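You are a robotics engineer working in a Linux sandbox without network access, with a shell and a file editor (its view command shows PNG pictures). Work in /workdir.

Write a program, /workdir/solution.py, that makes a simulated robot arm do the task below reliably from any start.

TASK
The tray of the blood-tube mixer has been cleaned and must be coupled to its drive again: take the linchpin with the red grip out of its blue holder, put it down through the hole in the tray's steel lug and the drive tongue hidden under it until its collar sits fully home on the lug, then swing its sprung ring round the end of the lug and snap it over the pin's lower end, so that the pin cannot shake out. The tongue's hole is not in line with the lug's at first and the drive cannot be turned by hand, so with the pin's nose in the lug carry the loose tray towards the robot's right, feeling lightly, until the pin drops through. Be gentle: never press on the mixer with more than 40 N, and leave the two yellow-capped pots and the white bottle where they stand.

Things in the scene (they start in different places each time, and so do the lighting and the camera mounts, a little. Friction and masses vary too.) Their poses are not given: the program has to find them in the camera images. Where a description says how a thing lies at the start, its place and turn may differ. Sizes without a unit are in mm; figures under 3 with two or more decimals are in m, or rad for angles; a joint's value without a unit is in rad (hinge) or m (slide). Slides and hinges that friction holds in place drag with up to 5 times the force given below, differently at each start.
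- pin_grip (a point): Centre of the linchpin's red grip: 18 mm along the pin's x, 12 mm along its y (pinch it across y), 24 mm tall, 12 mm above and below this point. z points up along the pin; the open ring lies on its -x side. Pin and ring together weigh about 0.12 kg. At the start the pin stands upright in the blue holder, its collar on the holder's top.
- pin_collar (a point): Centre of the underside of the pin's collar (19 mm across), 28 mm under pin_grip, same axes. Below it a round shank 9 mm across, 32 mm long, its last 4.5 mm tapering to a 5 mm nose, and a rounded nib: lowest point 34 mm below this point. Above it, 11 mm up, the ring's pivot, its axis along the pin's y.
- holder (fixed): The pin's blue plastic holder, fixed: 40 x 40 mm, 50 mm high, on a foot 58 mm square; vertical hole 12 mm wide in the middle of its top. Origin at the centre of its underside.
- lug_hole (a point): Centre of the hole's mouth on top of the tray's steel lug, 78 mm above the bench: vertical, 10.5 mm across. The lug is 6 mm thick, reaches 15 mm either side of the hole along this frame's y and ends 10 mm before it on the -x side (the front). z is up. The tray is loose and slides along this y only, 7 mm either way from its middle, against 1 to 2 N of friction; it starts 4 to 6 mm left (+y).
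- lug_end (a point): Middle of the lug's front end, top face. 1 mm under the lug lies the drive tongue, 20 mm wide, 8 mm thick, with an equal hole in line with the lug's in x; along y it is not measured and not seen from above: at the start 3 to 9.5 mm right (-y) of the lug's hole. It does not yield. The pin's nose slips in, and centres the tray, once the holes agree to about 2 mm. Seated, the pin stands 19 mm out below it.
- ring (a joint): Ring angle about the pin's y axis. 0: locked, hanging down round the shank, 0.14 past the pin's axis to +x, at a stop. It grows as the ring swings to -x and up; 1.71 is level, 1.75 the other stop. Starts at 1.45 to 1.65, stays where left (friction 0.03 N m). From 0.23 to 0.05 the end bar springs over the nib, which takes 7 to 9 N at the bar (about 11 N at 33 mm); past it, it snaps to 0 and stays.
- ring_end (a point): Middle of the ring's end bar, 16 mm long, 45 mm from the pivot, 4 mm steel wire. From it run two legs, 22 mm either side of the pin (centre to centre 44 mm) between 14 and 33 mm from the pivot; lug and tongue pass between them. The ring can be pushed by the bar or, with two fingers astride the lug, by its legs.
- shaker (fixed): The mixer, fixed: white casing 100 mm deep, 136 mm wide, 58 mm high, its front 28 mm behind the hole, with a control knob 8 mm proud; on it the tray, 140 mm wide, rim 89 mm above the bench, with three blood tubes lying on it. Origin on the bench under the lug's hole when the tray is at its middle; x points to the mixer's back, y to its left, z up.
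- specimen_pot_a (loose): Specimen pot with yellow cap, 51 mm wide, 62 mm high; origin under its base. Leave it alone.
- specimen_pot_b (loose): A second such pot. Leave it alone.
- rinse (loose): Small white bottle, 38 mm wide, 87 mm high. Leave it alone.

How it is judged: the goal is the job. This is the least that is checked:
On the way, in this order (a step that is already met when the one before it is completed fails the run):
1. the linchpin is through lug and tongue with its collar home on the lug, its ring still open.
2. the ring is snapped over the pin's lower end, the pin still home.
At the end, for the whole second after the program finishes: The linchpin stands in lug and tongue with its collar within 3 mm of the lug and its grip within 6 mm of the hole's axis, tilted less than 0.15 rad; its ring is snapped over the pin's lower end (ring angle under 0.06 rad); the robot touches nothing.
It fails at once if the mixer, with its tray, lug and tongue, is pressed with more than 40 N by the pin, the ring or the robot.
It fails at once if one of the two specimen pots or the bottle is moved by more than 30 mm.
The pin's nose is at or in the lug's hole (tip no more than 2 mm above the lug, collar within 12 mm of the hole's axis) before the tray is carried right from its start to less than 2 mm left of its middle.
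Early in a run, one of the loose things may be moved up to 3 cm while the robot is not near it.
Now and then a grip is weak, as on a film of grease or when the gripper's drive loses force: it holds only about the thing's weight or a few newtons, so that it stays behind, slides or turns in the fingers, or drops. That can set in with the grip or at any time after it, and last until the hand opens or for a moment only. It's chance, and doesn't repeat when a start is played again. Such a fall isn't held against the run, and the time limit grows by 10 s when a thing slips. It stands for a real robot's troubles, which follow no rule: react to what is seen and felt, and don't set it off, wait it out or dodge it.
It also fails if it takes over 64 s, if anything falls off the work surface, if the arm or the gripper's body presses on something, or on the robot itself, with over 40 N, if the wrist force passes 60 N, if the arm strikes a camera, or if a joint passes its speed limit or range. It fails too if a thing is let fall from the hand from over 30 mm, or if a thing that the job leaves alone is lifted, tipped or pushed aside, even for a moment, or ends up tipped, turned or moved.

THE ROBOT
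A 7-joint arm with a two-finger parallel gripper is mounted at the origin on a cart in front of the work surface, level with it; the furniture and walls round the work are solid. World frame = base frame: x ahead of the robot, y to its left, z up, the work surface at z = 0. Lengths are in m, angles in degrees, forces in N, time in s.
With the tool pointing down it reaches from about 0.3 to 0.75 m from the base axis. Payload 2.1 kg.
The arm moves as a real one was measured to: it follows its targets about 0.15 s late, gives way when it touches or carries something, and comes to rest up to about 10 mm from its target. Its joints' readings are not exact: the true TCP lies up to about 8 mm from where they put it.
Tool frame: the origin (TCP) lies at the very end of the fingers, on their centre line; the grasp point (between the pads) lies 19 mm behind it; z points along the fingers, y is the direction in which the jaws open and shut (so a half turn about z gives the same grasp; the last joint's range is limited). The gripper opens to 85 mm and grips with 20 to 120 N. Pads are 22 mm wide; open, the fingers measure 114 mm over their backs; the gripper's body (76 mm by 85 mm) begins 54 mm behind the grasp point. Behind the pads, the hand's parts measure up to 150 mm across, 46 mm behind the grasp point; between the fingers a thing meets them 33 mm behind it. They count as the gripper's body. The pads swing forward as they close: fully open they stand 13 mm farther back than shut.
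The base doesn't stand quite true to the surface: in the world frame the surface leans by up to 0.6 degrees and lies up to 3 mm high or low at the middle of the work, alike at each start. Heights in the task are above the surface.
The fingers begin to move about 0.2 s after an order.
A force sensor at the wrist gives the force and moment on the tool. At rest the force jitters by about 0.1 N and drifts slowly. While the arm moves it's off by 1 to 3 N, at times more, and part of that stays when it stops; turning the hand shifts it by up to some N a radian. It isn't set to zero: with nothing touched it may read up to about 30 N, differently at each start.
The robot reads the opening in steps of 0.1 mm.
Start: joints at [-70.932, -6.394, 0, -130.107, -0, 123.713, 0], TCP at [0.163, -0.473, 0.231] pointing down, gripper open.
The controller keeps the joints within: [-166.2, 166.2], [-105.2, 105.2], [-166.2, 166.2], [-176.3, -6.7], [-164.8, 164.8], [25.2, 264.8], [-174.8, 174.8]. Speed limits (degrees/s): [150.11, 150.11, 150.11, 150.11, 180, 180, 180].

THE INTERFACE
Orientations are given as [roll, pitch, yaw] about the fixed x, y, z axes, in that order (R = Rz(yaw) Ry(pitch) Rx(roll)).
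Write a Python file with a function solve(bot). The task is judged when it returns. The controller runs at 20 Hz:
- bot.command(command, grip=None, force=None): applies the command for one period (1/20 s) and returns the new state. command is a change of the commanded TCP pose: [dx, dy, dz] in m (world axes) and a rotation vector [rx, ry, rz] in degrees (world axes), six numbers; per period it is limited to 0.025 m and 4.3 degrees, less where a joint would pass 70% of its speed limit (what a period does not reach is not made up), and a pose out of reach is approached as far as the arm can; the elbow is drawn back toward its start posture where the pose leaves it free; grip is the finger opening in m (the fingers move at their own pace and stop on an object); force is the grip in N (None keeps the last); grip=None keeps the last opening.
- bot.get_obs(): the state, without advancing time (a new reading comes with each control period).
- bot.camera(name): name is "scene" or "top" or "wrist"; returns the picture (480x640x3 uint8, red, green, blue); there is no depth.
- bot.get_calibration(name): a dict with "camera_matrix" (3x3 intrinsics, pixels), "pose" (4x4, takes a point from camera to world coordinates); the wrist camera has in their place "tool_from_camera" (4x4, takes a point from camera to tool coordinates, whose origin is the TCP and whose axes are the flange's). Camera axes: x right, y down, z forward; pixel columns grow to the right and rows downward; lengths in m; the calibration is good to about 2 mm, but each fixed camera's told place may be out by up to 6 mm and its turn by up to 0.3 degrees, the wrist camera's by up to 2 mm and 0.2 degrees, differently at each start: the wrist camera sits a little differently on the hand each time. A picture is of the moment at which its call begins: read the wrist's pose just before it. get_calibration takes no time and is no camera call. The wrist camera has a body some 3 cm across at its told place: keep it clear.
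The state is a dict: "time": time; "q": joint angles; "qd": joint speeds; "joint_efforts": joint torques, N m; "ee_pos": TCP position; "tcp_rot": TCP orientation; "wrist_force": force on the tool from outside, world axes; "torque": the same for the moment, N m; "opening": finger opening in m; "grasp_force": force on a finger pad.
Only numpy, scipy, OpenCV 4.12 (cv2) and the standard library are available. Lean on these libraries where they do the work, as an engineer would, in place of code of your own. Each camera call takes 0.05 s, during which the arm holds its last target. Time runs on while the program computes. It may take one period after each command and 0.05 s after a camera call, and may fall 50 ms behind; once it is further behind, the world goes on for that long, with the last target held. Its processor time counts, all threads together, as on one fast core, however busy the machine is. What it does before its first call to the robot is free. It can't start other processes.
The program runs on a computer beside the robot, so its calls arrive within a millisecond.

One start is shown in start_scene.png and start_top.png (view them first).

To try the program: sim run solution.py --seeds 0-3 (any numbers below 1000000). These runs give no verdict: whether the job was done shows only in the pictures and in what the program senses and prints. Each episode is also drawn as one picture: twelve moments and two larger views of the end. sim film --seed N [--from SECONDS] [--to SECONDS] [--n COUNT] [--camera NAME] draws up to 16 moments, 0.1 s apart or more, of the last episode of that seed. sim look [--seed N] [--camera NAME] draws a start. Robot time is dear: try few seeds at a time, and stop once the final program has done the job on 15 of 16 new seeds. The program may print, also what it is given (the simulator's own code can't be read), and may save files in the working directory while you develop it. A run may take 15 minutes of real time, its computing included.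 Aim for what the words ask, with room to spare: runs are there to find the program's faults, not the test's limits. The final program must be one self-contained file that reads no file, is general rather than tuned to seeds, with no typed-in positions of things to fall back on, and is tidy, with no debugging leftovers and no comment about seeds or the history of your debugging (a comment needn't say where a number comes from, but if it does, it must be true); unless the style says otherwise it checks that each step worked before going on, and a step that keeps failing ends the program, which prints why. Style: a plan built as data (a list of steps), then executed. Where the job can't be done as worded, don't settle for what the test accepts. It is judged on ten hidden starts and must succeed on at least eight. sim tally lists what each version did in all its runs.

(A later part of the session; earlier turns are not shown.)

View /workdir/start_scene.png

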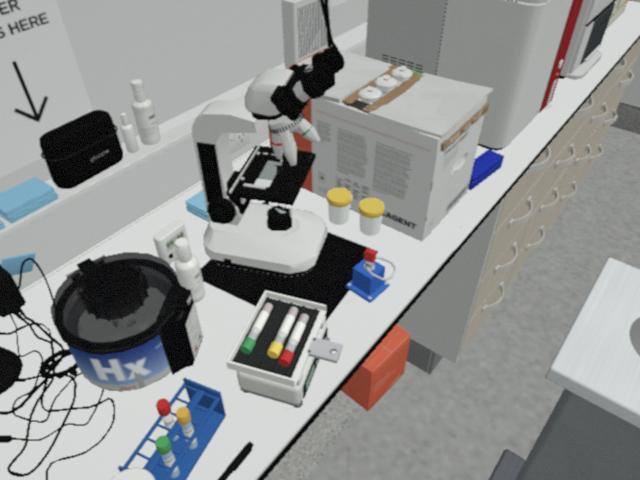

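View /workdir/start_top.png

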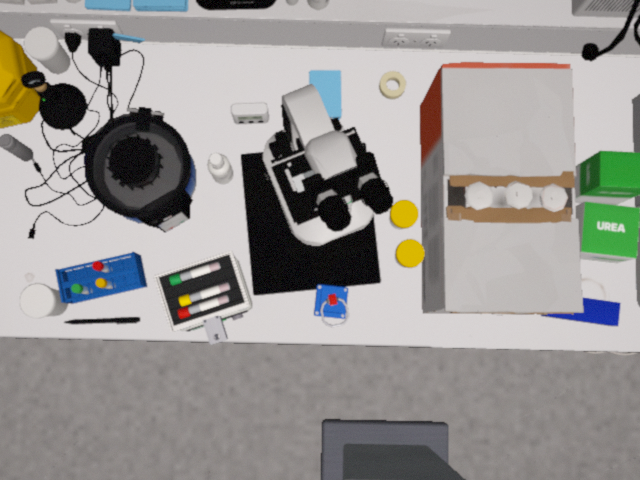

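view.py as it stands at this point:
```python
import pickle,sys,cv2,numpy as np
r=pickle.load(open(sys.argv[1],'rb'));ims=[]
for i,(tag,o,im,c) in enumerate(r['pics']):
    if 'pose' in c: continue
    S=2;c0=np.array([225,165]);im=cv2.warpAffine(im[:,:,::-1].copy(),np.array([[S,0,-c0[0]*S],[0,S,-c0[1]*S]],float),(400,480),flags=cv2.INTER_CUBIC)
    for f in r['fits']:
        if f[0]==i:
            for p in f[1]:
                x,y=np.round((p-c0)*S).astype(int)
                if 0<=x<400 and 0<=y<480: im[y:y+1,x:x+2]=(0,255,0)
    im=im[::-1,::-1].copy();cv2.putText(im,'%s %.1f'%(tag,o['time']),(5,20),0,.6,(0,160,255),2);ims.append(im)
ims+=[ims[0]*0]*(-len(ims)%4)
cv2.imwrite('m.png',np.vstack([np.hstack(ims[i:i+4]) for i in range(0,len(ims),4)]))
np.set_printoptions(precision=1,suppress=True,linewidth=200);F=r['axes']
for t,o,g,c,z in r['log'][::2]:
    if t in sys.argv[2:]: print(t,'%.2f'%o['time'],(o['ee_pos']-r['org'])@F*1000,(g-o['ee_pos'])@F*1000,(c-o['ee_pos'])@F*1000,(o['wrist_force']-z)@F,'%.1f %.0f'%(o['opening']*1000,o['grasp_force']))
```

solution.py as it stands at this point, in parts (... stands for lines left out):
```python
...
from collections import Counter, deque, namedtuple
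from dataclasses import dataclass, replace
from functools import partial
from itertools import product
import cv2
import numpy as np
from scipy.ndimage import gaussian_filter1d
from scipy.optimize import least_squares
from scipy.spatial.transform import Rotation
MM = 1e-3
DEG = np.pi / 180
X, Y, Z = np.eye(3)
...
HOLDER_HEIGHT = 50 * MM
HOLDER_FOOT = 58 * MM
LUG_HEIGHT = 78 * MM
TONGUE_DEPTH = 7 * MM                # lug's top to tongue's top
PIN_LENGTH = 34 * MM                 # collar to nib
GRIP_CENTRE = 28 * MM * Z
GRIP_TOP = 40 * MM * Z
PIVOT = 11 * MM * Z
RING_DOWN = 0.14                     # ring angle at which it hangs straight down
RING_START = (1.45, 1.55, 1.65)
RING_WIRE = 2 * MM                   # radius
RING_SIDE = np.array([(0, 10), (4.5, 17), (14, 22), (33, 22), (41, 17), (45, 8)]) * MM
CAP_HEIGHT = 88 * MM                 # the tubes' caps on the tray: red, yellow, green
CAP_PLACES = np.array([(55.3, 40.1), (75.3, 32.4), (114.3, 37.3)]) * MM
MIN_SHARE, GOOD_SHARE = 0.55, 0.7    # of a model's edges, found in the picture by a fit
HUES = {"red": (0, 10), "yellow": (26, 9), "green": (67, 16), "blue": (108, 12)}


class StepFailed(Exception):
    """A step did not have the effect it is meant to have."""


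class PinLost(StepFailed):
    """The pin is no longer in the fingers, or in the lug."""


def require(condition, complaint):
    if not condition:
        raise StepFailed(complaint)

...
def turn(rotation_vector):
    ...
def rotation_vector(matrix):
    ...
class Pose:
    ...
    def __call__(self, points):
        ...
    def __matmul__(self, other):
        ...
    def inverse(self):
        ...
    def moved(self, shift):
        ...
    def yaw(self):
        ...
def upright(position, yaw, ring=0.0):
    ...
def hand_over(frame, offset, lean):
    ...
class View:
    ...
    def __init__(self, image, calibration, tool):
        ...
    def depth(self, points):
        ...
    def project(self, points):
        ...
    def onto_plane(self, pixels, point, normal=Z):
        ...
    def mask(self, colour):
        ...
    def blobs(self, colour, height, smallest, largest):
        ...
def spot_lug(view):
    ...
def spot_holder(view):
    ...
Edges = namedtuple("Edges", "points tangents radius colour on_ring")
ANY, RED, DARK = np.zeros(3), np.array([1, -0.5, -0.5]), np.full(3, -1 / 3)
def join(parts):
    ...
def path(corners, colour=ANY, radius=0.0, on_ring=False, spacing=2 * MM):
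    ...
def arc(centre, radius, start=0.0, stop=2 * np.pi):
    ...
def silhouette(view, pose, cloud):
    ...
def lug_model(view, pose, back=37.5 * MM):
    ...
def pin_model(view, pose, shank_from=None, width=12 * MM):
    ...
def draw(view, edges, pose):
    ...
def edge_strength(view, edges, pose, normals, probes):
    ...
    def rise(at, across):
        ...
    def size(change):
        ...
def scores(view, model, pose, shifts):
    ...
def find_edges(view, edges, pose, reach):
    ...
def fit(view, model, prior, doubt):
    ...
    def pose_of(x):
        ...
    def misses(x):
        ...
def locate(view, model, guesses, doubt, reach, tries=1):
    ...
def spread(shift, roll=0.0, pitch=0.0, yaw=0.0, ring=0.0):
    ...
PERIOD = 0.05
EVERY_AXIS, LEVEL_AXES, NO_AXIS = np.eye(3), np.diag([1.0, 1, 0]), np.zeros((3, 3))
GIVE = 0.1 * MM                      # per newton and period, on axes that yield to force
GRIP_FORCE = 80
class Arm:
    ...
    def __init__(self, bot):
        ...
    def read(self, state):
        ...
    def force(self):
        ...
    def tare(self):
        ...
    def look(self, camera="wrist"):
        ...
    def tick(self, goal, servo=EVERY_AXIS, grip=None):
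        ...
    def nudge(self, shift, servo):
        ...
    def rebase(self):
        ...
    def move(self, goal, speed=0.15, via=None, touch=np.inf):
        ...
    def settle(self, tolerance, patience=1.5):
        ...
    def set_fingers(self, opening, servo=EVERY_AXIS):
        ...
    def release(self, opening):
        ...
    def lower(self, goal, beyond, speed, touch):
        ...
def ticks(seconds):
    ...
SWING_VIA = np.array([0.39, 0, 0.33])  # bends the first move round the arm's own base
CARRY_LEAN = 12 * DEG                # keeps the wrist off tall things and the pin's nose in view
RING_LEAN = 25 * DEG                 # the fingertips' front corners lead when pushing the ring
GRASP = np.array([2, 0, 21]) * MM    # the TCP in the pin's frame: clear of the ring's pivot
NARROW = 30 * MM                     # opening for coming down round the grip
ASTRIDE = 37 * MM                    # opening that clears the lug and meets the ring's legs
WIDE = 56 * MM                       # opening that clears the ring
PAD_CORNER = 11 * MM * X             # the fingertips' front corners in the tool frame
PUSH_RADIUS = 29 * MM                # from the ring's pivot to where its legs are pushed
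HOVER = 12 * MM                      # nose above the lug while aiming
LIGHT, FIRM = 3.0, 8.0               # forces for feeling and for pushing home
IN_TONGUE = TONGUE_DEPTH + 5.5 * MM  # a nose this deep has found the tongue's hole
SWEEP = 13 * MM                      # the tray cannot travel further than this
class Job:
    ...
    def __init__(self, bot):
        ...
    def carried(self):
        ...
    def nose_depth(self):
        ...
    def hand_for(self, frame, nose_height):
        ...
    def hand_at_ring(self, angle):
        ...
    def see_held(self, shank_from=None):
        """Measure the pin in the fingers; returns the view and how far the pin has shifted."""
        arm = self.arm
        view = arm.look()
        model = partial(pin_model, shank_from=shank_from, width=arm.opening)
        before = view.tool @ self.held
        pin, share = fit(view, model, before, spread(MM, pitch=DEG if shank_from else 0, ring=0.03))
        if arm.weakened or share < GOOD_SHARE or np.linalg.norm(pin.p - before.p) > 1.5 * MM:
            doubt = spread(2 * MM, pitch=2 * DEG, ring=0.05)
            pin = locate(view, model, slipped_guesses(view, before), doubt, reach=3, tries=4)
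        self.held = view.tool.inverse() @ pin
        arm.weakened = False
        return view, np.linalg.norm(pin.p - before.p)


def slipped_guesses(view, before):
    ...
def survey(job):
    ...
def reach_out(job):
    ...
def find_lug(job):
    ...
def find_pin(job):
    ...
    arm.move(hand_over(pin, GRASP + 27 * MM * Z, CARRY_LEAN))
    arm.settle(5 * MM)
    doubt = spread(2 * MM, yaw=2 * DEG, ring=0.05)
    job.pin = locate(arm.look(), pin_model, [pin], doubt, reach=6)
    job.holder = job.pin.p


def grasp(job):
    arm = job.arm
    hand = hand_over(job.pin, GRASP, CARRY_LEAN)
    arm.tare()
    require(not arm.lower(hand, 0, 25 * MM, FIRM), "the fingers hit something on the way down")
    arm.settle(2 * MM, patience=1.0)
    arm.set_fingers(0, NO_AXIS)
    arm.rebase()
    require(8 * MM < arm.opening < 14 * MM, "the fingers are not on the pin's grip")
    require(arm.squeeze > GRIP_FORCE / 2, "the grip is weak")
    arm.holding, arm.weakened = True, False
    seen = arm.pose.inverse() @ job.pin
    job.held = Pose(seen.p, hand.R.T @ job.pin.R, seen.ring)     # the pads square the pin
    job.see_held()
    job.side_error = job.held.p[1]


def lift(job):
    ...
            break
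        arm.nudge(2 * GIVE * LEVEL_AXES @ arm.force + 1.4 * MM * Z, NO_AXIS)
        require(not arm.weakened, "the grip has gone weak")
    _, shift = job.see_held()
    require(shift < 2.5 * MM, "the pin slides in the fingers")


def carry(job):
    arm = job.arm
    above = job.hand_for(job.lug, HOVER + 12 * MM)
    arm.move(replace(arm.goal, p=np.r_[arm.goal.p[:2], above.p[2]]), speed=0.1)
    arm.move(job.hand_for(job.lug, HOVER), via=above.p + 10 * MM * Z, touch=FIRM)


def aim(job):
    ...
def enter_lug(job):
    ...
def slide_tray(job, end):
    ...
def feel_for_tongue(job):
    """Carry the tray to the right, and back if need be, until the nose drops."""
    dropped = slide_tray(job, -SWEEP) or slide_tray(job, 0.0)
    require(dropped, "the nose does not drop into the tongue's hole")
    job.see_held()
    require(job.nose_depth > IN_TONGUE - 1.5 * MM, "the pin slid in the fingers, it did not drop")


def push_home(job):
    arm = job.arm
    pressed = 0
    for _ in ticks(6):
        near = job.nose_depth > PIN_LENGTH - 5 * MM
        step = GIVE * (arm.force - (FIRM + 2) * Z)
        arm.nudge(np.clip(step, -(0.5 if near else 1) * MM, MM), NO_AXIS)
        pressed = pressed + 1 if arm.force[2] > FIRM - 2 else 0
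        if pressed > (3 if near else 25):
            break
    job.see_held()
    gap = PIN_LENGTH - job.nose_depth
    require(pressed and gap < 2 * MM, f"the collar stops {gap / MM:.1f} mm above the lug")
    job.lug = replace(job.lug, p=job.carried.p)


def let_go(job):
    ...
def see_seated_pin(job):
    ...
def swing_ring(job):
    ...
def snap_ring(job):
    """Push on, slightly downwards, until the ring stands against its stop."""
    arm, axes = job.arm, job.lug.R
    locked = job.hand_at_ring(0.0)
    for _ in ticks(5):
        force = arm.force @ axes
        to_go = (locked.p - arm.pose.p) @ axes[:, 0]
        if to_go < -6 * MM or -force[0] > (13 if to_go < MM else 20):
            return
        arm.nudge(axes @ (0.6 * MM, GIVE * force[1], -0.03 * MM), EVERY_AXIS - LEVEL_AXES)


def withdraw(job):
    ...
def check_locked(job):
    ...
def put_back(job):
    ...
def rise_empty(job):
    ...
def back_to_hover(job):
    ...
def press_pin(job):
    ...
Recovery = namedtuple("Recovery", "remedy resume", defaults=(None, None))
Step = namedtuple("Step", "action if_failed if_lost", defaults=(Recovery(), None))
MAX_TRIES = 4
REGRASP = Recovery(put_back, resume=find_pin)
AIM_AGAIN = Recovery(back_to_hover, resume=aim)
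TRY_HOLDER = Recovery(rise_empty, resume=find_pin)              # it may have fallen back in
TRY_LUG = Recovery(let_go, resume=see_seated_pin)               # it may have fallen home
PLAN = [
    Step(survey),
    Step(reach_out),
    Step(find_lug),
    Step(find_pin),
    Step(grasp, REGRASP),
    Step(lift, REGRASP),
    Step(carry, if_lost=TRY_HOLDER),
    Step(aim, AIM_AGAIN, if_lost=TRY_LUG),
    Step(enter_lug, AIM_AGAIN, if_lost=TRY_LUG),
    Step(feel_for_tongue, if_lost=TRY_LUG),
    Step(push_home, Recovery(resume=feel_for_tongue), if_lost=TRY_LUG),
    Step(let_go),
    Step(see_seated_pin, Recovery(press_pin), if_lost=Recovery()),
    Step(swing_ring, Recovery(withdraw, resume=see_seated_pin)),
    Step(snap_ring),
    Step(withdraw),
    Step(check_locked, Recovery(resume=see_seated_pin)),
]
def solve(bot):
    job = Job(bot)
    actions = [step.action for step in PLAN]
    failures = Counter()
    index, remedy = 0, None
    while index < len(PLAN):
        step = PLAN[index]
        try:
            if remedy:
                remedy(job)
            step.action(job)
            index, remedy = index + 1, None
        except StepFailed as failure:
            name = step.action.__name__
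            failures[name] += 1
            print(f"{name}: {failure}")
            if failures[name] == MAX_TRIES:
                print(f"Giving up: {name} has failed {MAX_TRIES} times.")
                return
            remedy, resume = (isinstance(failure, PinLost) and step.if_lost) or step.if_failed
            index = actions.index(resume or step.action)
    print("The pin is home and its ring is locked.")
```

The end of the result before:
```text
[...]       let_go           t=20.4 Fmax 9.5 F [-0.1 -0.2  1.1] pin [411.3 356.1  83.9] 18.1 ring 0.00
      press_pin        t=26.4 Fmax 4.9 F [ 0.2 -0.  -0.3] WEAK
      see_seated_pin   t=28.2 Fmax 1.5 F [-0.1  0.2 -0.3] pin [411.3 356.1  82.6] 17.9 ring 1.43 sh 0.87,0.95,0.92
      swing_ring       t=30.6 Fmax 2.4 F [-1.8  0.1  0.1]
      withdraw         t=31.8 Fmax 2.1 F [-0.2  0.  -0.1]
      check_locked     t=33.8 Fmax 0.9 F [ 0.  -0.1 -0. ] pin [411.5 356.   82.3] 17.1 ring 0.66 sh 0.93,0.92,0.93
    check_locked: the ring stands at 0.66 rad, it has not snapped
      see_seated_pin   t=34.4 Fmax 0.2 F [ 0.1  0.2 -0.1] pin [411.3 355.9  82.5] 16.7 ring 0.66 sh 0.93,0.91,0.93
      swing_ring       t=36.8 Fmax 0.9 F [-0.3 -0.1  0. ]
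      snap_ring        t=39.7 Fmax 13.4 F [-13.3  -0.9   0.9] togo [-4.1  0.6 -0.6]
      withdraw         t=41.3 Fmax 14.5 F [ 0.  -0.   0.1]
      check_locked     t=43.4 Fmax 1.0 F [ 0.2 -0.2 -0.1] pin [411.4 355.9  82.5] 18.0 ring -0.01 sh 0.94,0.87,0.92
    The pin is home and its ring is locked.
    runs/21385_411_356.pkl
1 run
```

```bash
cd /workdir; python3 view.py runs/21174*.pkl carry aim | tail -28; python3 -c "
import cv2; cv2.imwrite('m.png',cv2.imread('m.png')[480:960])"
```

View /workdir/m.png

```text
carry 10.18 [ -23.5 -234.    11.3] [-7.1  0.7  9.4] [-2.8  2.3  9.4] [-1.7  0.6 -1.1] 10.0 79
carry 10.28 [ -23.7 -234.1   14.3] [-7.   0.8 11. ] [-4.6  2.  12.3] [-0.9  0.6 -1.4] 10.0 79
carry 10.38 [ -23.9 -234.4   18.6] [-6.8  1.2 18.8] [-5.1  2.1 20. ] [-0.9  0.4 -2.2] 10.0 79
carry 10.48 [ -23.1 -235.2   28.3] [-7.6  1.9 24.9] [-6.3  2.7 26. ] [ 0.3  0.1 -2.2] 10.0 79
carry 10.58 [ -21.7 -236.2   44.5] [-9.   2.9 23.3] [-8.2  3.7 24.4] [ 0.2 -0.  -1.4] 10.0 79
carry 10.68 [ -21.6 -236.6   62.3] [-9.1  3.3 14.2] [-8.6  4.1 15.2] [ 0.6  0.5 -1.4] 10.0 79
carry 10.78 [ -23.8 -236.3   74.9] [-6.8  4.   2.8] [-6.5  4.7  3.8] [0.4 0.5 0.7] 10.0 79
carry 10.88 [ -25.7 -234.7   79.1] [-3.7 10.1 -1.2] [-3.5 10.9 -0.6] [-0.3 -0.4 -0.3] 10.0 79
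carry 10.98 [ -26.4 -228.2   78. ] [-0.9 18.5  0.5] [-0.9 19.3  0.1] [-0.9 -1.1 -1.7] 11.4 24
carry 11.08 [ -25.5 -213.6   77.2] [ 1.3 24.6  2.1] [ 1.4 25.8  2.2] [-0.3 -1.3 -1.5] 11.4 24
carry 11.18 [ -23.5 -190.7   77.2] [ 2.9 26.6  2.8] [ 2.9 28.   3.3] [-0.7 -1.1 -1.6] 11.4 24
carry 11.28 [ -21.1 -163.2   78.9] [ 4.5 26.3  1.6] [ 4.7 27.   2.3] [-0.6 -0.2 -0.6] 11.4 23
carry 11.38 [ -18.1 -135.3   81.7] [ 5.5 26.  -1. ] [ 6.  25.8 -0.6] [-0.8 -0.4  0. ] 11.4 21
carry 11.48 [ -14.8 -108.7   83.3] [ 6.  25.5 -2.9] [ 6.7 25.1 -3.2] [ 0.6 -1.3 -0.9] 11.6 19
carry 11.58 [-11.5 -83.6  82.8] [ 6.1 23.5 -3.2] [ 7.  23.4 -4. ] [ 0.8  0.8 -1. ] 11.6 17
carry 11.68 [ -8.2 -60.7  81. ] [ 5.6 19.9 -2.8] [ 6.5 20.  -3.5] [ 0.6 -0.3 -0.9] 11.6 15
carry 11.78 [ -5.  -41.4  78.7] [ 4.6 15.5 -2.3] [ 5.5 15.7 -2.7] [ 0.3  0.1 -1. ] 11.7 13
carry 11.88 [ -2.3 -26.6  76.3] [ 3.4 11.3 -2.1] [ 4.2 11.5 -2.2] [-0.4  0.3 -0.8] 11.7 11
carry 11.98 [ -0.2 -16.7  73.8] [ 2.3  8.2 -1.9] [ 3.   8.4 -1.9] [-0.7  0.8 -0.8] 11.8 9
carry 12.08 [  1.2 -10.8  71.3] [ 1.5  6.1 -1.6] [ 2.   6.5 -1.5] [ 0.1  0.4 -0.6] 11.8 7
carry 12.18 [ 1.8 -7.6 69. ] [ 1.2  4.6 -1.2] [ 1.5  5.3 -1. ] [-0.4  0.5 -1. ] 11.8 5
carry 12.28 [ 1.9 -5.7 67. ] [ 1.1  3.3 -0.6] [ 1.7  5.  -0.1] [ 0.1  0.1 -1.8] 12.0 2
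carry 12.38 [ 2.4 -4.6 66. ] [ 0.6  2.2 -0.3] [1.6 4.7 0.4] [-0.4 -0.3 -1.2] 12.0 0
aim 12.48 [ 3.5 -3.8 66.3] [-0.5  1.4 -0.7] [0.6 4.5 0. ] [-0.2 -0.  -0.4] 12.0 0
aim 12.58 [ 4.  -3.3 66.8] [-1.   0.9 -1.2] [-0.3  4.2 -0.9] [-0.1  0.  -0.1] 12.0 0
aim 13.81 [ 3.2 -2.5 65.7] [-0.2  0.1 -0.1] [-0.1  4.  -0.7] [-0.3 -0.1 -0.1] 11.8 0
```

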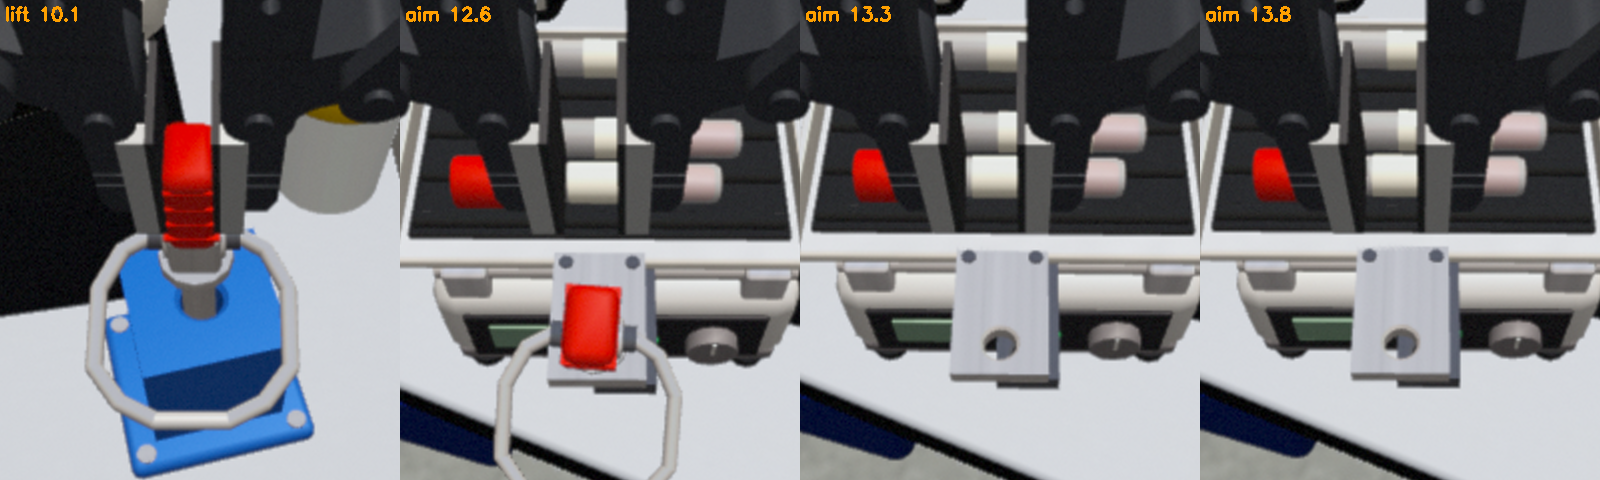

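```bash
cd /workdir; python3 - <<'E'
s=open('part2.py').read()
def rep(a,b):
    global s
    assert s.count(a)==1,(s.count(a),a); s=s.replace(a,b)
rep("(13 if to_go < MM else 20)","(13 if to_go < -MM else 20)")
rep('''        arm.weakened = False
        return view, np.linalg.norm(pin.p - before.p)
''','''        shift = np.linalg.norm(pin.p - before.p)
        if arm.weakened:
            print(f"The grip went weak; the pin has shifted {shift / MM:.1f} mm in the fingers.")
        arm.weakened = False
        return view, shift
''')
rep('''    print("The pin is home and its ring is locked.")''','''    print(f"The pin is home and its ring is locked (seen at {job.pin.ring:.2f} rad).")''')
rep('''"""The pin''' if False else '''def grasp(job):
''','''def grasp(job):
    """Pinch the grip across its y and measure how the pin sits in the fingers."""
''')
rep('''def push_home(job):
''','''def push_home(job):
    """Press the pin down, yielding sideways, until its collar bears on the lug."""
''')
rep('''def carry(job):
''','''def carry(job):
    """Rise clear of the holder and the tray, then come down over the lug's hole."""
''')
open('part2.py','w').write(s)
E
cat part1.py part2.py > solution.py; awk 'length>100{print FILENAME": "FNR}' solution.py; cat solution.py
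```

```text
"""Couple the blood-tube mixer's tray to its drive with the linchpin.

The top camera finds mixer and pin roughly; the wrist camera then fits edge models of lug and
pin to its pictures. Everything in contact is guided by the wrist force. The job itself is the
list PLAN at the end of the file. Units: metres, radians, newtons, seconds.
"""
from collections import Counter, deque, namedtuple
from dataclasses import dataclass, replace
from functools import partial
from itertools import product

import cv2
import numpy as np
from scipy.ndimage import gaussian_filter1d
from scipy.optimize import least_squares
from scipy.spatial.transform import Rotation

MM = 1e-3
DEG = np.pi / 180
X, Y, Z = np.eye(3)

# ---------------------------------------------------------------- the parts
# Pin frame: origin under the collar. Lug frame: origin in the mouth of the hole.
HOLDER_HEIGHT = 50 * MM
HOLDER_FOOT = 58 * MM
LUG_HEIGHT = 78 * MM
TONGUE_DEPTH = 7 * MM                # lug's top to tongue's top
PIN_LENGTH = 34 * MM                 # collar to nib
GRIP_CENTRE = 28 * MM * Z
GRIP_TOP = 40 * MM * Z
PIVOT = 11 * MM * Z
RING_DOWN = 0.14                     # ring angle at which it hangs straight down
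RING_START = (1.45, 1.55, 1.65)
RING_WIRE = 2 * MM                   # radius
RING_SIDE = np.array([(0, 10), (4.5, 17), (14, 22), (33, 22), (41, 17), (45, 8)]) * MM
CAP_HEIGHT = 88 * MM                 # the tubes' caps on the tray: red, yellow, green
CAP_PLACES = np.array([(55.3, 40.1), (75.3, 32.4), (114.3, 37.3)]) * MM
MIN_SHARE, GOOD_SHARE = 0.55, 0.7    # of a model's edges, found in the picture by a fit
HUES = {"red": (0, 10), "yellow": (26, 9), "green": (67, 16), "blue": (108, 12)}


class StepFailed(Exception):
    """A step did not have the effect it is meant to have."""


class PinLost(StepFailed):
    """The pin is no longer in the fingers, or in the lug."""


def require(condition, complaint):
    if not condition:
        raise StepFailed(complaint)


# ---------------------------------------------------------------- geometry
def turn(rotation_vector):
    return cv2.Rodrigues(np.asarray(rotation_vector, float))[0]


def rotation_vector(matrix):
    return Rotation.from_matrix(matrix).as_rotvec()


@dataclass(frozen=True)
class Pose:
    """A frame; for the pin it also carries the ring's angle."""
    p: np.ndarray
    R: np.ndarray
    ring: float = 0.0

    def __call__(self, points):
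        return points @ self.R.T + self.p

    def __matmul__(self, other):
        return Pose(self(other.p), self.R @ other.R, other.ring)

    def inverse(self):
        return Pose(-self.R.T @ self.p, self.R.T)

    def moved(self, shift):
        return replace(self, p=self.p + shift)

    @property
    def yaw(self):
        return np.arctan2(-self.R[0, 1], self.R[1, 1])


def upright(position, yaw, ring=0.0):
    return Pose(np.asarray(position, float), turn(yaw * Z), ring)


def hand_over(frame, offset, lean):
    """Tool pose at offset in frame: fingers down, jaws along its y, wrist leaning to its -x."""
    return frame @ Pose(np.asarray(offset, float), turn(-lean * Y) @ turn(np.pi * X))


# ---------------------------------------------------------------- pictures
class View:
    """A picture, with the place it was taken from."""

    def __init__(self, image, calibration, tool):
        self.image, self.tool = image, tool
        self.K = np.asarray(calibration["camera_matrix"])
        mount = np.asarray(calibration.get("pose", calibration.get("tool_from_camera")))
        self.camera = Pose(mount[:3, 3], mount[:3, :3])
        if "pose" not in calibration:
            self.camera = tool @ self.camera
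        self.gradient = [cv2.Sobel(image, cv2.CV_32F, dx, 1 - dx, scale=1 / 8) for dx in (1, 0)]

    def depth(self, points):
        return (points - self.camera.p) @ self.camera.R[:, 2]

    def project(self, points):
        pixels = (points - self.camera.p) @ self.camera.R @ self.K.T
        return pixels[..., :2] / pixels[..., 2:]

    def onto_plane(self, pixels, point, normal=Z):
        """Where the rays through the pixels meet a plane."""
        rays = np.insert(np.asarray(pixels, float), 2, 1, axis=-1)
        rays = rays @ (self.camera.R @ np.linalg.inv(self.K)).T
        reach = ((point - self.camera.p) @ normal) / (rays @ normal)
        return self.camera.p + rays * reach[..., None]

    def mask(self, colour):
        hue, saturation, value = cv2.split(cv2.cvtColor(self.image, cv2.COLOR_RGB2HSV))
        middle, spread = HUES[colour]
        off_hue = np.abs((hue.astype(np.int16) - middle + 90) % 180 - 90)
        return ((off_hue <= spread) & (saturation > 120) & (value > 45)).astype(np.uint8)

    def blobs(self, colour, height, smallest, largest):
        """Centres, at a height, of the patches of a colour whose size lies between two lengths."""
        _, _, stats, centres = cv2.connectedComponentsWithStats(self.mask(colour))
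        places = self.onto_plane(centres[1:], height * Z)
        size = np.sqrt(stats[1:, cv2.CC_STAT_AREA]) * self.depth(places) / self.K[0, 0]
        return places[(size > smallest) & (size < largest)]


def spot_lug(view):
    """Rough pose of the lug, from the pattern of the three caps on the tray."""
    caps = [view.blobs(c, CAP_HEIGHT, 11 * MM, 26 * MM) for c in ("red", "yellow", "green")]
    pattern = CAP_PLACES @ (1, 1j)
    centred = pattern - pattern.mean()
    matches = []
    for trio in product(*caps):
        seen = np.array(trio) @ (1, 1j, 0)
        yaw = np.angle(np.vdot(centred, seen))
        origins = seen - np.exp(1j * yaw) * pattern
        matches.append((origins.std(), yaw, origins.mean()))
    require(matches, "no tubes in the top picture")
    misfit, yaw, origin = min(matches, key=lambda match: match[0])
    require(misfit < 3 * MM, "the mixer's tray is not in the top picture")
    return upright((origin.real, origin.imag, LUG_HEIGHT), yaw)


def spot_holder(view):
    """Rough place of the holder's hole: the red patch inside a blue square of the foot's size."""
    blue = cv2.morphologyEx(view.mask("blue"), cv2.MORPH_CLOSE, np.ones((5, 5), np.uint8))
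    grips = view.blobs("red", HOLDER_HEIGHT + GRIP_CENTRE[2], 9 * MM, 26 * MM)
    for outline in cv2.findContours(blue, cv2.RETR_EXTERNAL, cv2.CHAIN_APPROX_SIMPLE)[0]:
        foot = view.onto_plane(outline[:, 0], 0 * Z)[:, :2].astype(np.float32)
        centre, sides, _ = cv2.minAreaRect(foot)
        if np.allclose(sides, HOLDER_FOOT, atol=12 * MM):
            for grip in grips:
                if np.linalg.norm(grip[:2] - centre) < HOLDER_FOOT / 2:
                    return grip - GRIP_CENTRE
    raise StepFailed("the pin in its holder is not in the top picture")


# ---------------------------------------------------------------- edge models
# An edge sample lies `radius` to the right of its point, as seen running along its tangent.
# `colour` weighs the channels that fall off towards that side; all zero stands for any edge.
Edges = namedtuple("Edges", "points tangents radius colour on_ring")
ANY, RED, DARK = np.zeros(3), np.array([1, -0.5, -0.5]), np.full(3, -1 / 3)


def join(parts):
    return Edges(*map(np.concatenate, zip(*parts)))


def path(corners, colour=ANY, radius=0.0, on_ring=False, spacing=2 * MM):
    corners = np.asarray(corners, float)
    sides = np.diff(corners, axis=0)
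    lengths = np.linalg.norm(sides, axis=1)
    ends = np.cumsum(lengths)
    count = max(2, round(ends[-1] / spacing))
    along = (np.arange(count) + 0.5) * ends[-1] / count
    side = np.searchsorted(ends, along)
    tangents = sides[side] / lengths[side, None]
    points = corners[side + 1] - tangents * (ends[side] - along)[:, None]
    return Edges(points, tangents, np.full(count, radius), np.tile(colour, (count, 1)),
                 np.full(count, on_ring))


def arc(centre, radius, start=0.0, stop=2 * np.pi):
    angles = np.linspace(start, stop, 25)
    return np.asarray(centre) + radius * np.c_[np.cos(angles), np.sin(angles), 0 * angles]


def silhouette(view, pose, cloud):
    """The points of a convex body that make its outline in a view, in order."""
    pixels = view.project(pose(cloud)).astype(np.float32)
    return cloud[cv2.convexHull(pixels, clockwise=True, returnPoints=False)[:, 0]]


def lug_model(view, pose, back=37.5 * MM):
    """The lug's top face and its bore, which starts below a chamfer, up to x = back."""
    half, front = 15 * MM, -10 * MM
    parts = [path([(back, half, 0), (front, half, 0), (front, -half, 0), (back, -half, 0)]),
             path(arc(-0.7 * MM * Z, 5.25 * MM), DARK, spacing=MM)]
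    for screw in np.array([(33.5, 11, 0.3), (33.5, -11, 0.3)]) * MM:
        if screw[0] < back:
            parts.append(path(arc(screw, 2.4 * MM), DARK, spacing=MM))
    return join(parts)


def pin_model(view, pose, shank_from=None, width=12 * MM):
    """Grip, collar and ring; with shank_from, also the shank from that far under the collar.

    width: of the grip as it is seen; the pads hide a little of it.
    """
    rounding = 3 * MM
    core = [(end * x * MM, side * (width / 2 - rounding), z * MM)
            for end, side, (x, z) in product((-1, 1), (-1, 1), ((6, -9.3), (4.8, 9)))]
    grip = silhouette(view, pose, core + GRIP_CENTRE)
    parts = [path([*grip, grip[0]], RED, rounding, spacing=1.5 * MM)]

    eye = pose.inverse()(view.camera.p)
    near = np.arctan2(eye[1], eye[0])
    for height in (0, 3.6 * MM):
        parts.append(path(arc(height * Z, 9.5 * MM, near - 1, near + 1), spacing=1.2 * MM))

    left = np.c_[0 * RING_SIDE[:, 0], RING_SIDE[:, 1], -RING_SIDE[:, 0]]
    wire = np.r_[left, left[::-1] * (1, -1, 1)] @ turn((pose.ring - RING_DOWN) * Y).T + PIVOT
    parts += [path(way, ANY, RING_WIRE, True, 2.5 * MM) for way in (wire, wire[::-1])]

    if shank_from is not None:
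        profile = [(shank_from / MM, 4.5), (27.5, 4.5), (32, 2.5), (33.3, 1.7), (34, 0.3)]
        cloud = np.concatenate([arc(-down * MM * Z, r * MM)[1:] for down, r in profile])
        shank = silhouette(view, pose, cloud)
        shank = np.roll(shank, -np.argmax(shank[:, 2]), axis=0)
        lower = np.flatnonzero(shank[:, 2] < -shank_from - 0.1 * MM)
        parts.append(path(shank.take(np.arange(lower[0] - 1, lower[-1] + 2), 0, mode="wrap"),
                          spacing=MM))
    return join(parts)


def draw(view, edges, pose):
    """Pixels and outward normals of edge samples."""
    points = pose(edges.points)
    pixels = view.project(points)
    along = view.project(pose(edges.points + 0.1 * MM * edges.tangents)) - pixels
    normals = along[:, ::-1] * (-1, 1) / np.linalg.norm(along, axis=1, keepdims=True)
    return pixels + normals * (edges.radius * view.K[0, 0] / view.depth(points))[:, None], normals


def edge_strength(view, edges, pose, normals, probes):
    """How well the picture shows each sample's edge at each of its probe pixels."""
    def rise(at, across):
        gx, gy = (cv2.remap(g, np.float32(at), None, cv2.INTER_LINEAR) for g in view.gradient)
        across = np.float32(across)[:, :, None, None]
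        return gx * across[:, 0] + gy * across[:, 1]

    def size(change):
        return np.sqrt(np.einsum("npc,npc->np", change, change) / 3)

    change = rise(probes, normals)
    fall = -np.einsum("npc,nc->np", change, np.float32(edges.colour))
    strength = np.where(edges.colour.any(axis=1)[:, None], fall, size(change))
    wire = edges.on_ring
    if wire.any():                   # an edge of the wire counts only with its opposite edge
        width = 2 * RING_WIRE * view.K[0, 0] / view.depth(pose(edges.points[wire]))
        opposite = probes[wire] - (normals[wire] * width[:, None])[:, None]
        strength[wire] = np.sqrt(strength[wire] * size(rise(opposite, normals[wire])))
    return strength


def scores(view, model, pose, shifts):
    """How well the model matches the picture when its drawing is moved by each pixel shift."""
    edges = model(view, pose)
    pixels, normals = draw(view, edges, pose)
    strength = edge_strength(view, edges, pose, normals, pixels[:, None] + shifts)
    return np.tanh(strength / 25).mean(axis=0)


def find_edges(view, edges, pose, reach):
    """Normals, pixels and a found-flag for the image edge next to each sample."""
    pixels, normals = draw(view, edges, pose)
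    offsets = np.arange(-reach, reach + 0.1, 0.25)
    probes = pixels[:, None] + offsets[:, None] * normals[:, None]
    strength = gaussian_filter1d(edge_strength(view, edges, pose, normals, probes), 2)
    inner = strength[:, 1:-1]
    peaks = inner * ((inner >= strength[:, :-2]) & (inner >= strength[:, 2:]) & (inner > 3))
    best = (peaks * np.exp(-(offsets[1:-1] / reach) ** 2)).argmax(axis=1) + 1
    return normals, probes[np.arange(len(best)), best], peaks.max(axis=1) > 0


def fit(view, model, prior, doubt):
    """Refine a pose on the view's edges; also returns the share of the model found in place."""
    def pose_of(x):
        change = x * doubt
        return prior @ Pose(change[:3], turn(change[3:6]), prior.ring + change[6])

    def misses(x):
        pose = pose_of(x)
        swung = (edges.points - PIVOT) @ turn((pose.ring - drawn.ring) * Y).T + PIVOT
        points = pose(np.where(edges.on_ring[:, None], swung, edges.points))
        miss = ((view.project(points) - pixels) * normals).sum(axis=1)
        return (miss + edges.radius * view.K[0, 0] / view.depth(points))[found]

    best = np.zeros(7)
    for reach in (6, 4, 3, 2, 2):
        drawn = pose_of(best)
        edges = model(view, drawn)
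        normals, pixels, found = find_edges(view, edges, drawn, reach)
        best = least_squares(lambda x: np.r_[np.arcsinh(2 * misses(x)), x], best,
                             method="lm", ftol=1e-2).x
    return pose_of(best), np.sum(np.abs(misses(best)) < 1) / len(found)


def locate(view, model, guesses, doubt, reach, tries=1):
    """Slide each guess by up to `reach` pixels, refine the best few and return the best pose."""
    steps = np.arange(-reach, reach + 1, 1.5)
    shifts = np.array(list(product(steps, steps)))
    ranked = []
    for guess in guesses:
        match = scores(view, model, guess, shifts)
        place = view.onto_plane(view.project(guess.p) + shifts[match.argmax()], guess.p)
        ranked.append((match.max(), replace(guess, p=place)))
    ranked.sort(key=lambda entry: -entry[0])
    fits = [fit(view, model, guess, doubt) for _, guess in ranked[:tries]]
    pose, share = max(fits, key=lambda result: scores(view, model, result[0], np.zeros((1, 2)))[0])
    require(share > MIN_SHARE, f"only {share:.0%} of the outline is seen where it should be")
    return pose


def spread(shift, roll=0.0, pitch=0.0, yaw=0.0, ring=0.0):
    """How far a prior pose may be out along and about its own axes, and in the ring's angle."""
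    return np.r_[np.broadcast_to(shift, 3), roll, pitch, yaw, ring]


# ---------------------------------------------------------------- the arm
PERIOD = 0.05
EVERY_AXIS, LEVEL_AXES, NO_AXIS = np.eye(3), np.diag([1.0, 1, 0]), np.zeros((3, 3))
< truncated lines 344-468 >
...ool frame
PUSH_RADIUS = 29 * MM                # from the ring's pivot to where its legs are pushed
HOVER = 12 * MM                      # nose above the lug while aiming
LIGHT, FIRM = 3.0, 8.0               # forces for feeling and for pushing home
IN_TONGUE = TONGUE_DEPTH + 5.5 * MM  # a nose this deep has found the tongue's hole
SWEEP = 13 * MM                      # the tray cannot travel further than this


class Job:
    """The arm and what is known so far, in the world as the arm's joint readings place it."""

    def __init__(self, bot):
        self.arm = Arm(bot)
        self.lug = None              # pose of the lug
        self.holder = None           # mouth of the holder's hole
        self.pin = None              # pose of the pin where it was last seen standing
        self.held = None             # pose of the pin in the tool frame
        self.side_error = 0.0        # how far off the fingers' middle the camera sees a held pin

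    @property
    def carried(self):
        return self.arm.pose @ self.held

    @property
    def nose_depth(self):
        return self.lug.p[2] - self.carried(-PIN_LENGTH * Z)[2]

    def hand_for(self, frame, nose_height):
        """Tool pose that holds the pin upright with its nose above a frame's origin."""
        return frame.moved((PIN_LENGTH + nose_height) * Z) @ self.held.inverse()

    def hand_at_ring(self, angle):
        """Tool pose whose fingertip corners touch the ring's legs at a ring angle."""
        corner = PIVOT + turn((angle - RING_DOWN) * Y) @ (-RING_WIRE, 0, -PUSH_RADIUS)
        hand = hand_over(upright(self.pin.p, self.lug.yaw), corner, RING_LEAN)
        return hand.moved(-hand.R @ (PAD_CORNER + self.side_error * Y))

    def see_held(self, shank_from=None):
        """Measure the pin in the fingers; returns the view and how far the pin has shifted."""
        arm = self.arm
        view = arm.look()
        model = partial(pin_model, shank_from=shank_from, width=arm.opening)
        before = view.tool @ self.held
        pin, share = fit(view, model, before, spread(MM, pitch=DEG if shank_from else 0, ring=0.03))
        if arm.weakened or share < GOOD_SHARE or np.linalg.norm(pin.p - before.p) > 1.5 * MM:
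            doubt = spread(2 * MM, pitch=2 * DEG, ring=0.05)
            pin = locate(view, model, slipped_guesses(view, before), doubt, reach=3, tries=4)
        self.held = view.tool.inverse() @ pin
        shift = np.linalg.norm(pin.p - before.p)
        if arm.weakened:
            print(f"The grip went weak; the pin has shifted {shift / MM:.1f} mm in the fingers.")
        arm.weakened = False
        return view, shift


def slipped_guesses(view, before):
    """Poses of a pin that has slid and turned between the pads to where its red is now seen."""
    centre, along_fingers = before(GRIP_CENTRE), view.tool.R[:, 2]
    rows, columns = np.nonzero(view.mask("red"))
    between_pads = np.abs(columns - view.project(centre)[0]) < 15
    between_pads &= np.abs(rows - view.project(centre)[1]) < 80
    require(between_pads.sum() > 200, "the pin is not seen between the fingers")
    pixel = columns[between_pads].mean(), rows[between_pads].mean()
    guesses = []
    for slide, pitch in product(range(-8, 21, 4), range(-30, 31, 5)):
        grip = view.onto_plane(pixel, centre + slide * MM * along_fingers, along_fingers)
        axes = before.R @ turn(pitch * DEG * Y)
        guesses.append(Pose(grip - axes @ GRIP_CENTRE, axes, before.ring))
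    return guesses


def survey(job):
    view = job.arm.look("top")
    job.lug, job.holder = spot_lug(view), spot_holder(view)


def reach_out(job):
    """Swing round in front of the bench to a place above the lug."""
    arm = job.arm
    arm.tick(arm.goal, grip=NARROW)
    arm.move(hand_over(job.lug, (10 * MM, 0, 55 * MM), CARRY_LEAN), speed=0.27, via=SWING_VIA)


def find_lug(job):
    job.arm.settle(8 * MM)
    rough = job.lug
    guesses = [rough.moved(rise * MM * Z) for rise in (-6, 6)]
    doubt = spread(8 * MM, yaw=3 * DEG)
    job.lug = locate(job.arm.look(), lug_model, guesses, doubt, reach=36, tries=2)
    job.holder = job.holder + job.lug.p - rough.p


def find_pin(job):
    """Find the pin's turn from above the holder, then measure it from close by, in line."""
    arm = job.arm
    arm.move(hand_over(upright(job.holder, job.lug.yaw / 2), 85 * MM * Z, CARRY_LEAN))
    arm.settle(8 * MM)
    view = arm.look()
    grips = view.blobs("red", (job.holder + GRIP_CENTRE)[2], 10 * MM, 32 * MM) - GRIP_CENTRE
    near = [grip for grip in grips if np.linalg.norm(grip - job.holder) < 25 * MM]
    require(near, "no red grip in the holder")
    guesses = [upright(near[0], yaw * DEG, ring)
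               for yaw, ring in product(range(-60, 76, 5), RING_START)]
    pin = locate(view, pin_model, guesses, spread(3 * MM, yaw=4 * DEG, ring=0.1), reach=3, tries=4)

    arm.move(hand_over(pin, GRASP + 27 * MM * Z, CARRY_LEAN))
    arm.settle(5 * MM)
    doubt = spread(2 * MM, yaw=2 * DEG, ring=0.05)
    job.pin = locate(arm.look(), pin_model, [pin], doubt, reach=6)
    job.holder = job.pin.p


def grasp(job):
    """Pinch the grip across its y and measure how the pin sits in the fingers."""
    arm = job.arm
    hand = hand_over(job.pin, GRASP, CARRY_LEAN)
    arm.tare()
    require(not arm.lower(hand, 0, 25 * MM, FIRM), "the fingers hit something on the way down")
    arm.settle(2 * MM, patience=1.0)
    arm.set_fingers(0, NO_AXIS)
    arm.rebase()
    require(8 * MM < arm.opening < 14 * MM, "the fingers are not on the pin's grip")
    require(arm.squeeze > GRIP_FORCE / 2, "the grip is weak")
    arm.holding, arm.weakened = True, False
    seen = arm.pose.inverse() @ job.pin
    job.held = Pose(seen.p, hand.R.T @ job.pin.R, seen.ring)     # the pads square the pin
    job.see_held()
    job.side_error = job.held.p[1]


def lift(job):
    """Draw the pin up, yielding sideways, and check that it follows while the holder guides it."""
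    arm = job.arm
    start = arm.pose.p[2]
    for _ in ticks(2):
        if arm.pose.p[2] > start + 15 * MM:
            break
        arm.nudge(2 * GIVE * LEVEL_AXES @ arm.force + 1.4 * MM * Z, NO_AXIS)
        require(not arm.weakened, "the grip has gone weak")
    _, shift = job.see_held()
    require(shift < 2.5 * MM, "the pin slides in the fingers")


def carry(job):
    """Rise clear of the holder and the tray, then come down over the lug's hole."""
    arm = job.arm
    above = job.hand_for(job.lug, HOVER + 12 * MM)
    arm.move(replace(arm.goal, p=np.r_[arm.goal.p[:2], above.p[2]]), speed=0.1)
    arm.move(job.hand_for(job.lug, HOVER), via=above.p + 10 * MM * Z, touch=FIRM)


def aim(job):
    """Measure the pin's nose and the lug's hole in one picture."""
    arm = job.arm
    arm.settle(5 * MM, patience=0.6)
    view, shift = job.see_held(shank_from=14 * MM)
    doubt = spread((2 * MM, 2 * MM, 0.5 * MM))
    job.lug = locate(view, partial(lug_model, back=10 * MM), [job.lug], doubt, reach=9)
    if shift > 2.5 * MM:
        arm.move(job.hand_for(job.lug, np.clip(-job.nose_depth, HOVER / 2, HOVER)), speed=0.04)


def enter_lug(job):
    """Lower the nose into the lug's hole until it touches the tongue, or passes through."""
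    arm = job.arm
    mouth = job.hand_for(job.lug, 0)
    arm.tare()
    if not arm.lower(mouth, 4 * MM, 12 * MM, LIGHT):
        arm.lower(mouth, IN_TONGUE + 2 * MM, 5 * MM, LIGHT - 1)
    job.see_held()
    require(job.nose_depth > 4 * MM, "the nose has landed beside the lug's hole")


def slide_tray(job, end):
    """Carry the tray towards y = end, pressing lightly; True once the hand sinks."""
    arm, axes = job.arm, job.lug.R
    for _ in ticks(7):
        if job.nose_depth > IN_TONGUE:
            return True
        force = arm.force @ axes
        to_go = end - job.lug.inverse()(job.carried.p)[1]
        if abs(to_go) < 0.5 * MM or -force[1] * np.sign(to_go) > FIRM:
            break
        pace = np.sign(to_go) * 4 * MM * PERIOD * np.clip(force[2] / (LIGHT - 1), 0, 1)
        sink = np.clip(1.5 * GIVE * (force[2] - LIGHT - 0.5), -0.6 * MM, 0.6 * MM)
        arm.nudge(axes @ (GIVE * force[0], pace, sink), np.outer(axes[:, 1], axes[:, 1]))
    return False


def feel_for_tongue(job):
    """Carry the tray to the right, and back if need be, until the nose drops."""
    dropped = slide_tray(job, -SWEEP) or slide_tray(job, 0.0)
    require(dropped, "the nose does not drop into the tongue's hole")
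    job.see_held()
    require(job.nose_depth > IN_TONGUE - 1.5 * MM, "the pin slid in the fingers, it did not drop")


def push_home(job):
    """Press the pin down, yielding sideways, until its collar bears on the lug."""
    arm = job.arm
    pressed = 0
    for _ in ticks(6):
        near = job.nose_depth > PIN_LENGTH - 5 * MM
        step = GIVE * (arm.force - (FIRM + 2) * Z)
        arm.nudge(np.clip(step, -(0.5 if near else 1) * MM, MM), NO_AXIS)
        pressed = pressed + 1 if arm.force[2] > FIRM - 2 else 0
        if pressed > (3 if near else 25):
            break
    job.see_held()
    gap = PIN_LENGTH - job.nose_depth
    require(pressed and gap < 2 * MM, f"the collar stops {gap / MM:.1f} mm above the lug")
    job.lug = replace(job.lug, p=job.carried.p)


def let_go(job):
    """Open the hand round the pin in the lug; the tray now lies where the hand has carried it."""
    arm = job.arm
    job.lug = replace(job.lug, p=np.r_[job.carried.p[:2], job.lug.p[2]])
    job.pin = job.lug
    arm.release(ASTRIDE)


def see_seated_pin(job):
    """From above the ring: measure the pin in the lug and the angle of its ring."""
    arm = job.arm
    arm.move(job.hand_at_ring(2.4), speed=0.035)
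    arm.settle(3 * MM)
    seated = upright(job.pin.p, job.lug.yaw)
    guesses = [replace(seated, ring=ring) for ring in np.arange(0, 1.76, 0.06)]
    doubt = spread(1.5 * MM, DEG, 1.5 * DEG, 3 * DEG, 0.1)
    model = partial(pin_model, shank_from=24 * MM)
    try:
        pin = locate(arm.look(), model, guesses, doubt, reach=6, tries=3)
    except StepFailed as failure:
        raise PinLost(f"no pin is seen in the lug ({failure})") from None
    require(pin.p[2] - job.lug.p[2] < 2 * MM, "the pin is not home on the lug")
    job.pin = pin


def swing_ring(job):
    """Push the ring's legs round, fingers astride the lug, until the bar is near the nib."""
    arm = job.arm
    if abs(arm.opening - ASTRIDE) > MM:
        arm.set_fingers(ASTRIDE)
    arm.tare()
    side = job.lug.R[:, 1]
    for angle in np.arange(2.4, 0.45, -PERIOD):
        touching = np.linalg.norm(arm.force) > LIGHT
        arm.trim += touching * GIVE * side * (arm.force @ side)
        arm.tick(job.hand_at_ring(angle), EVERY_AXIS - touching * np.outer(side, side))
        require(np.linalg.norm(arm.force) < 16, "the ring does not swing freely")


def snap_ring(job):
    """Push on, slightly downwards, until the ring stands against its stop."""
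    arm, axes = job.arm, job.lug.R
    locked = job.hand_at_ring(0.0)
    for _ in ticks(5):
        force = arm.force @ axes
        to_go = (locked.p - arm.pose.p) @ axes[:, 0]
        if to_go < -6 * MM or -force[0] > (13 if to_go < -MM else 20):
            return
        arm.nudge(axes @ (0.6 * MM, GIVE * force[1], -0.03 * MM), EVERY_AXIS - LEVEL_AXES)


def withdraw(job):
    """Ease off the ring and spread the fingers, so that they can rise past it."""
    arm, axes = job.arm, job.lug.R
    start = arm.pose.p
    for _ in ticks(2):
        if (start - arm.pose.p) @ axes[:, 0] > 3 * MM:
            break
        arm.nudge(axes @ (-1.3 * MM, GIVE * (arm.force @ axes)[1], 0), NO_AXIS)
    arm.rebase()
    arm.set_fingers(WIDE)


def check_locked(job):
    see_seated_pin(job)
    require(job.pin.ring < 0.1, f"the ring stands at {job.pin.ring:.2f} rad, it has not snapped")


# ---------------------------------------------------------------- remedies
def put_back(job):
    """Lower the pin in its holder again, if it is still held, open the hand and rise."""
    arm = job.arm
    arm.rebase()
    if arm.holding:
        arm.holding = False
        arm.lower(hand_over(job.pin, GRASP, CARRY_LEAN), 0, 25 * MM, LIGHT + 1)
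    rise_empty(job)


def rise_empty(job):
    job.arm.release(NARROW)
    job.arm.move(job.arm.goal.moved(30 * MM * Z))


def back_to_hover(job):
    job.arm.rebase()
    job.arm.move(job.hand_for(job.lug, HOVER), speed=0.04)


def press_pin(job):
    """Press the standing pin home with shut fingertips on top of its grip."""
    arm = job.arm
    on_top = hand_over(job.lug, GRIP_TOP, CARRY_LEAN)
    above = on_top.moved(15 * MM * Z)
    arm.move(above, speed=0.04, via=np.r_[arm.goal.p[:2], above.p[2]])
    arm.set_fingers(0)
    arm.tare()
    arm.lower(on_top, 3 * MM, 10 * MM, FIRM - 2)
    arm.rebase()
    arm.move(above, speed=0.04)
    arm.set_fingers(WIDE)


# ---------------------------------------------------------------- the plan
# When a step fails, a remedy is carried out and the plan resumes at the step named with it;
# without one, the step is repeated. `if_lost` applies when the pin has gone from its place.
Recovery = namedtuple("Recovery", "remedy resume", defaults=(None, None))
Step = namedtuple("Step", "action if_failed if_lost", defaults=(Recovery(), None))
MAX_TRIES = 4

REGRASP = Recovery(put_back, resume=find_pin)
AIM_AGAIN = Recovery(back_to_hover, resume=aim)
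TRY_HOLDER = Recovery(rise_empty, resume=find_pin)              # it may have fallen back in
TRY_LUG = Recovery(let_go, resume=see_seated_pin)               # it may have fallen home

PLAN = [
    Step(survey),
    Step(reach_out),
    Step(find_lug),
    Step(find_pin),
    Step(grasp, REGRASP),
    Step(lift, REGRASP),
    Step(carry, if_lost=TRY_HOLDER),
    Step(aim, AIM_AGAIN, if_lost=TRY_LUG),
    Step(enter_lug, AIM_AGAIN, if_lost=TRY_LUG),
    Step(feel_for_tongue, if_lost=TRY_LUG),
    Step(push_home, Recovery(resume=feel_for_tongue), if_lost=TRY_LUG),
    Step(let_go),
    Step(see_seated_pin, Recovery(press_pin), if_lost=Recovery()),
    Step(swing_ring, Recovery(withdraw, resume=see_seated_pin)),
    Step(snap_ring),
    Step(withdraw),
    Step(check_locked, Recovery(resume=see_seated_pin)),
]


def solve(bot):
    job = Job(bot)
    actions = [step.action for step in PLAN]
    failures = Counter()
    index, remedy = 0, None
    while index < len(PLAN):
        step = PLAN[index]
        try:
            if remedy:
                remedy(job)
            step.action(job)
            index, remedy = index + 1, None
        except StepFailed as failure:
            name = step.action.__name__
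            failures[name] += 1
            print(f"{name}: {failure}")
            if failures[name] == MAX_TRIES:
                print(f"Giving up: {name} has failed {MAX_TRIES} times.")
                return
            remedy, resume = (isinstance(failure, PinLost) and step.if_lost) or step.if_failed
            index = actions.index(resume or step.action)
    print(f"The pin is home and its ring is locked (seen at {job.pin.ring:.2f} rad).")
```

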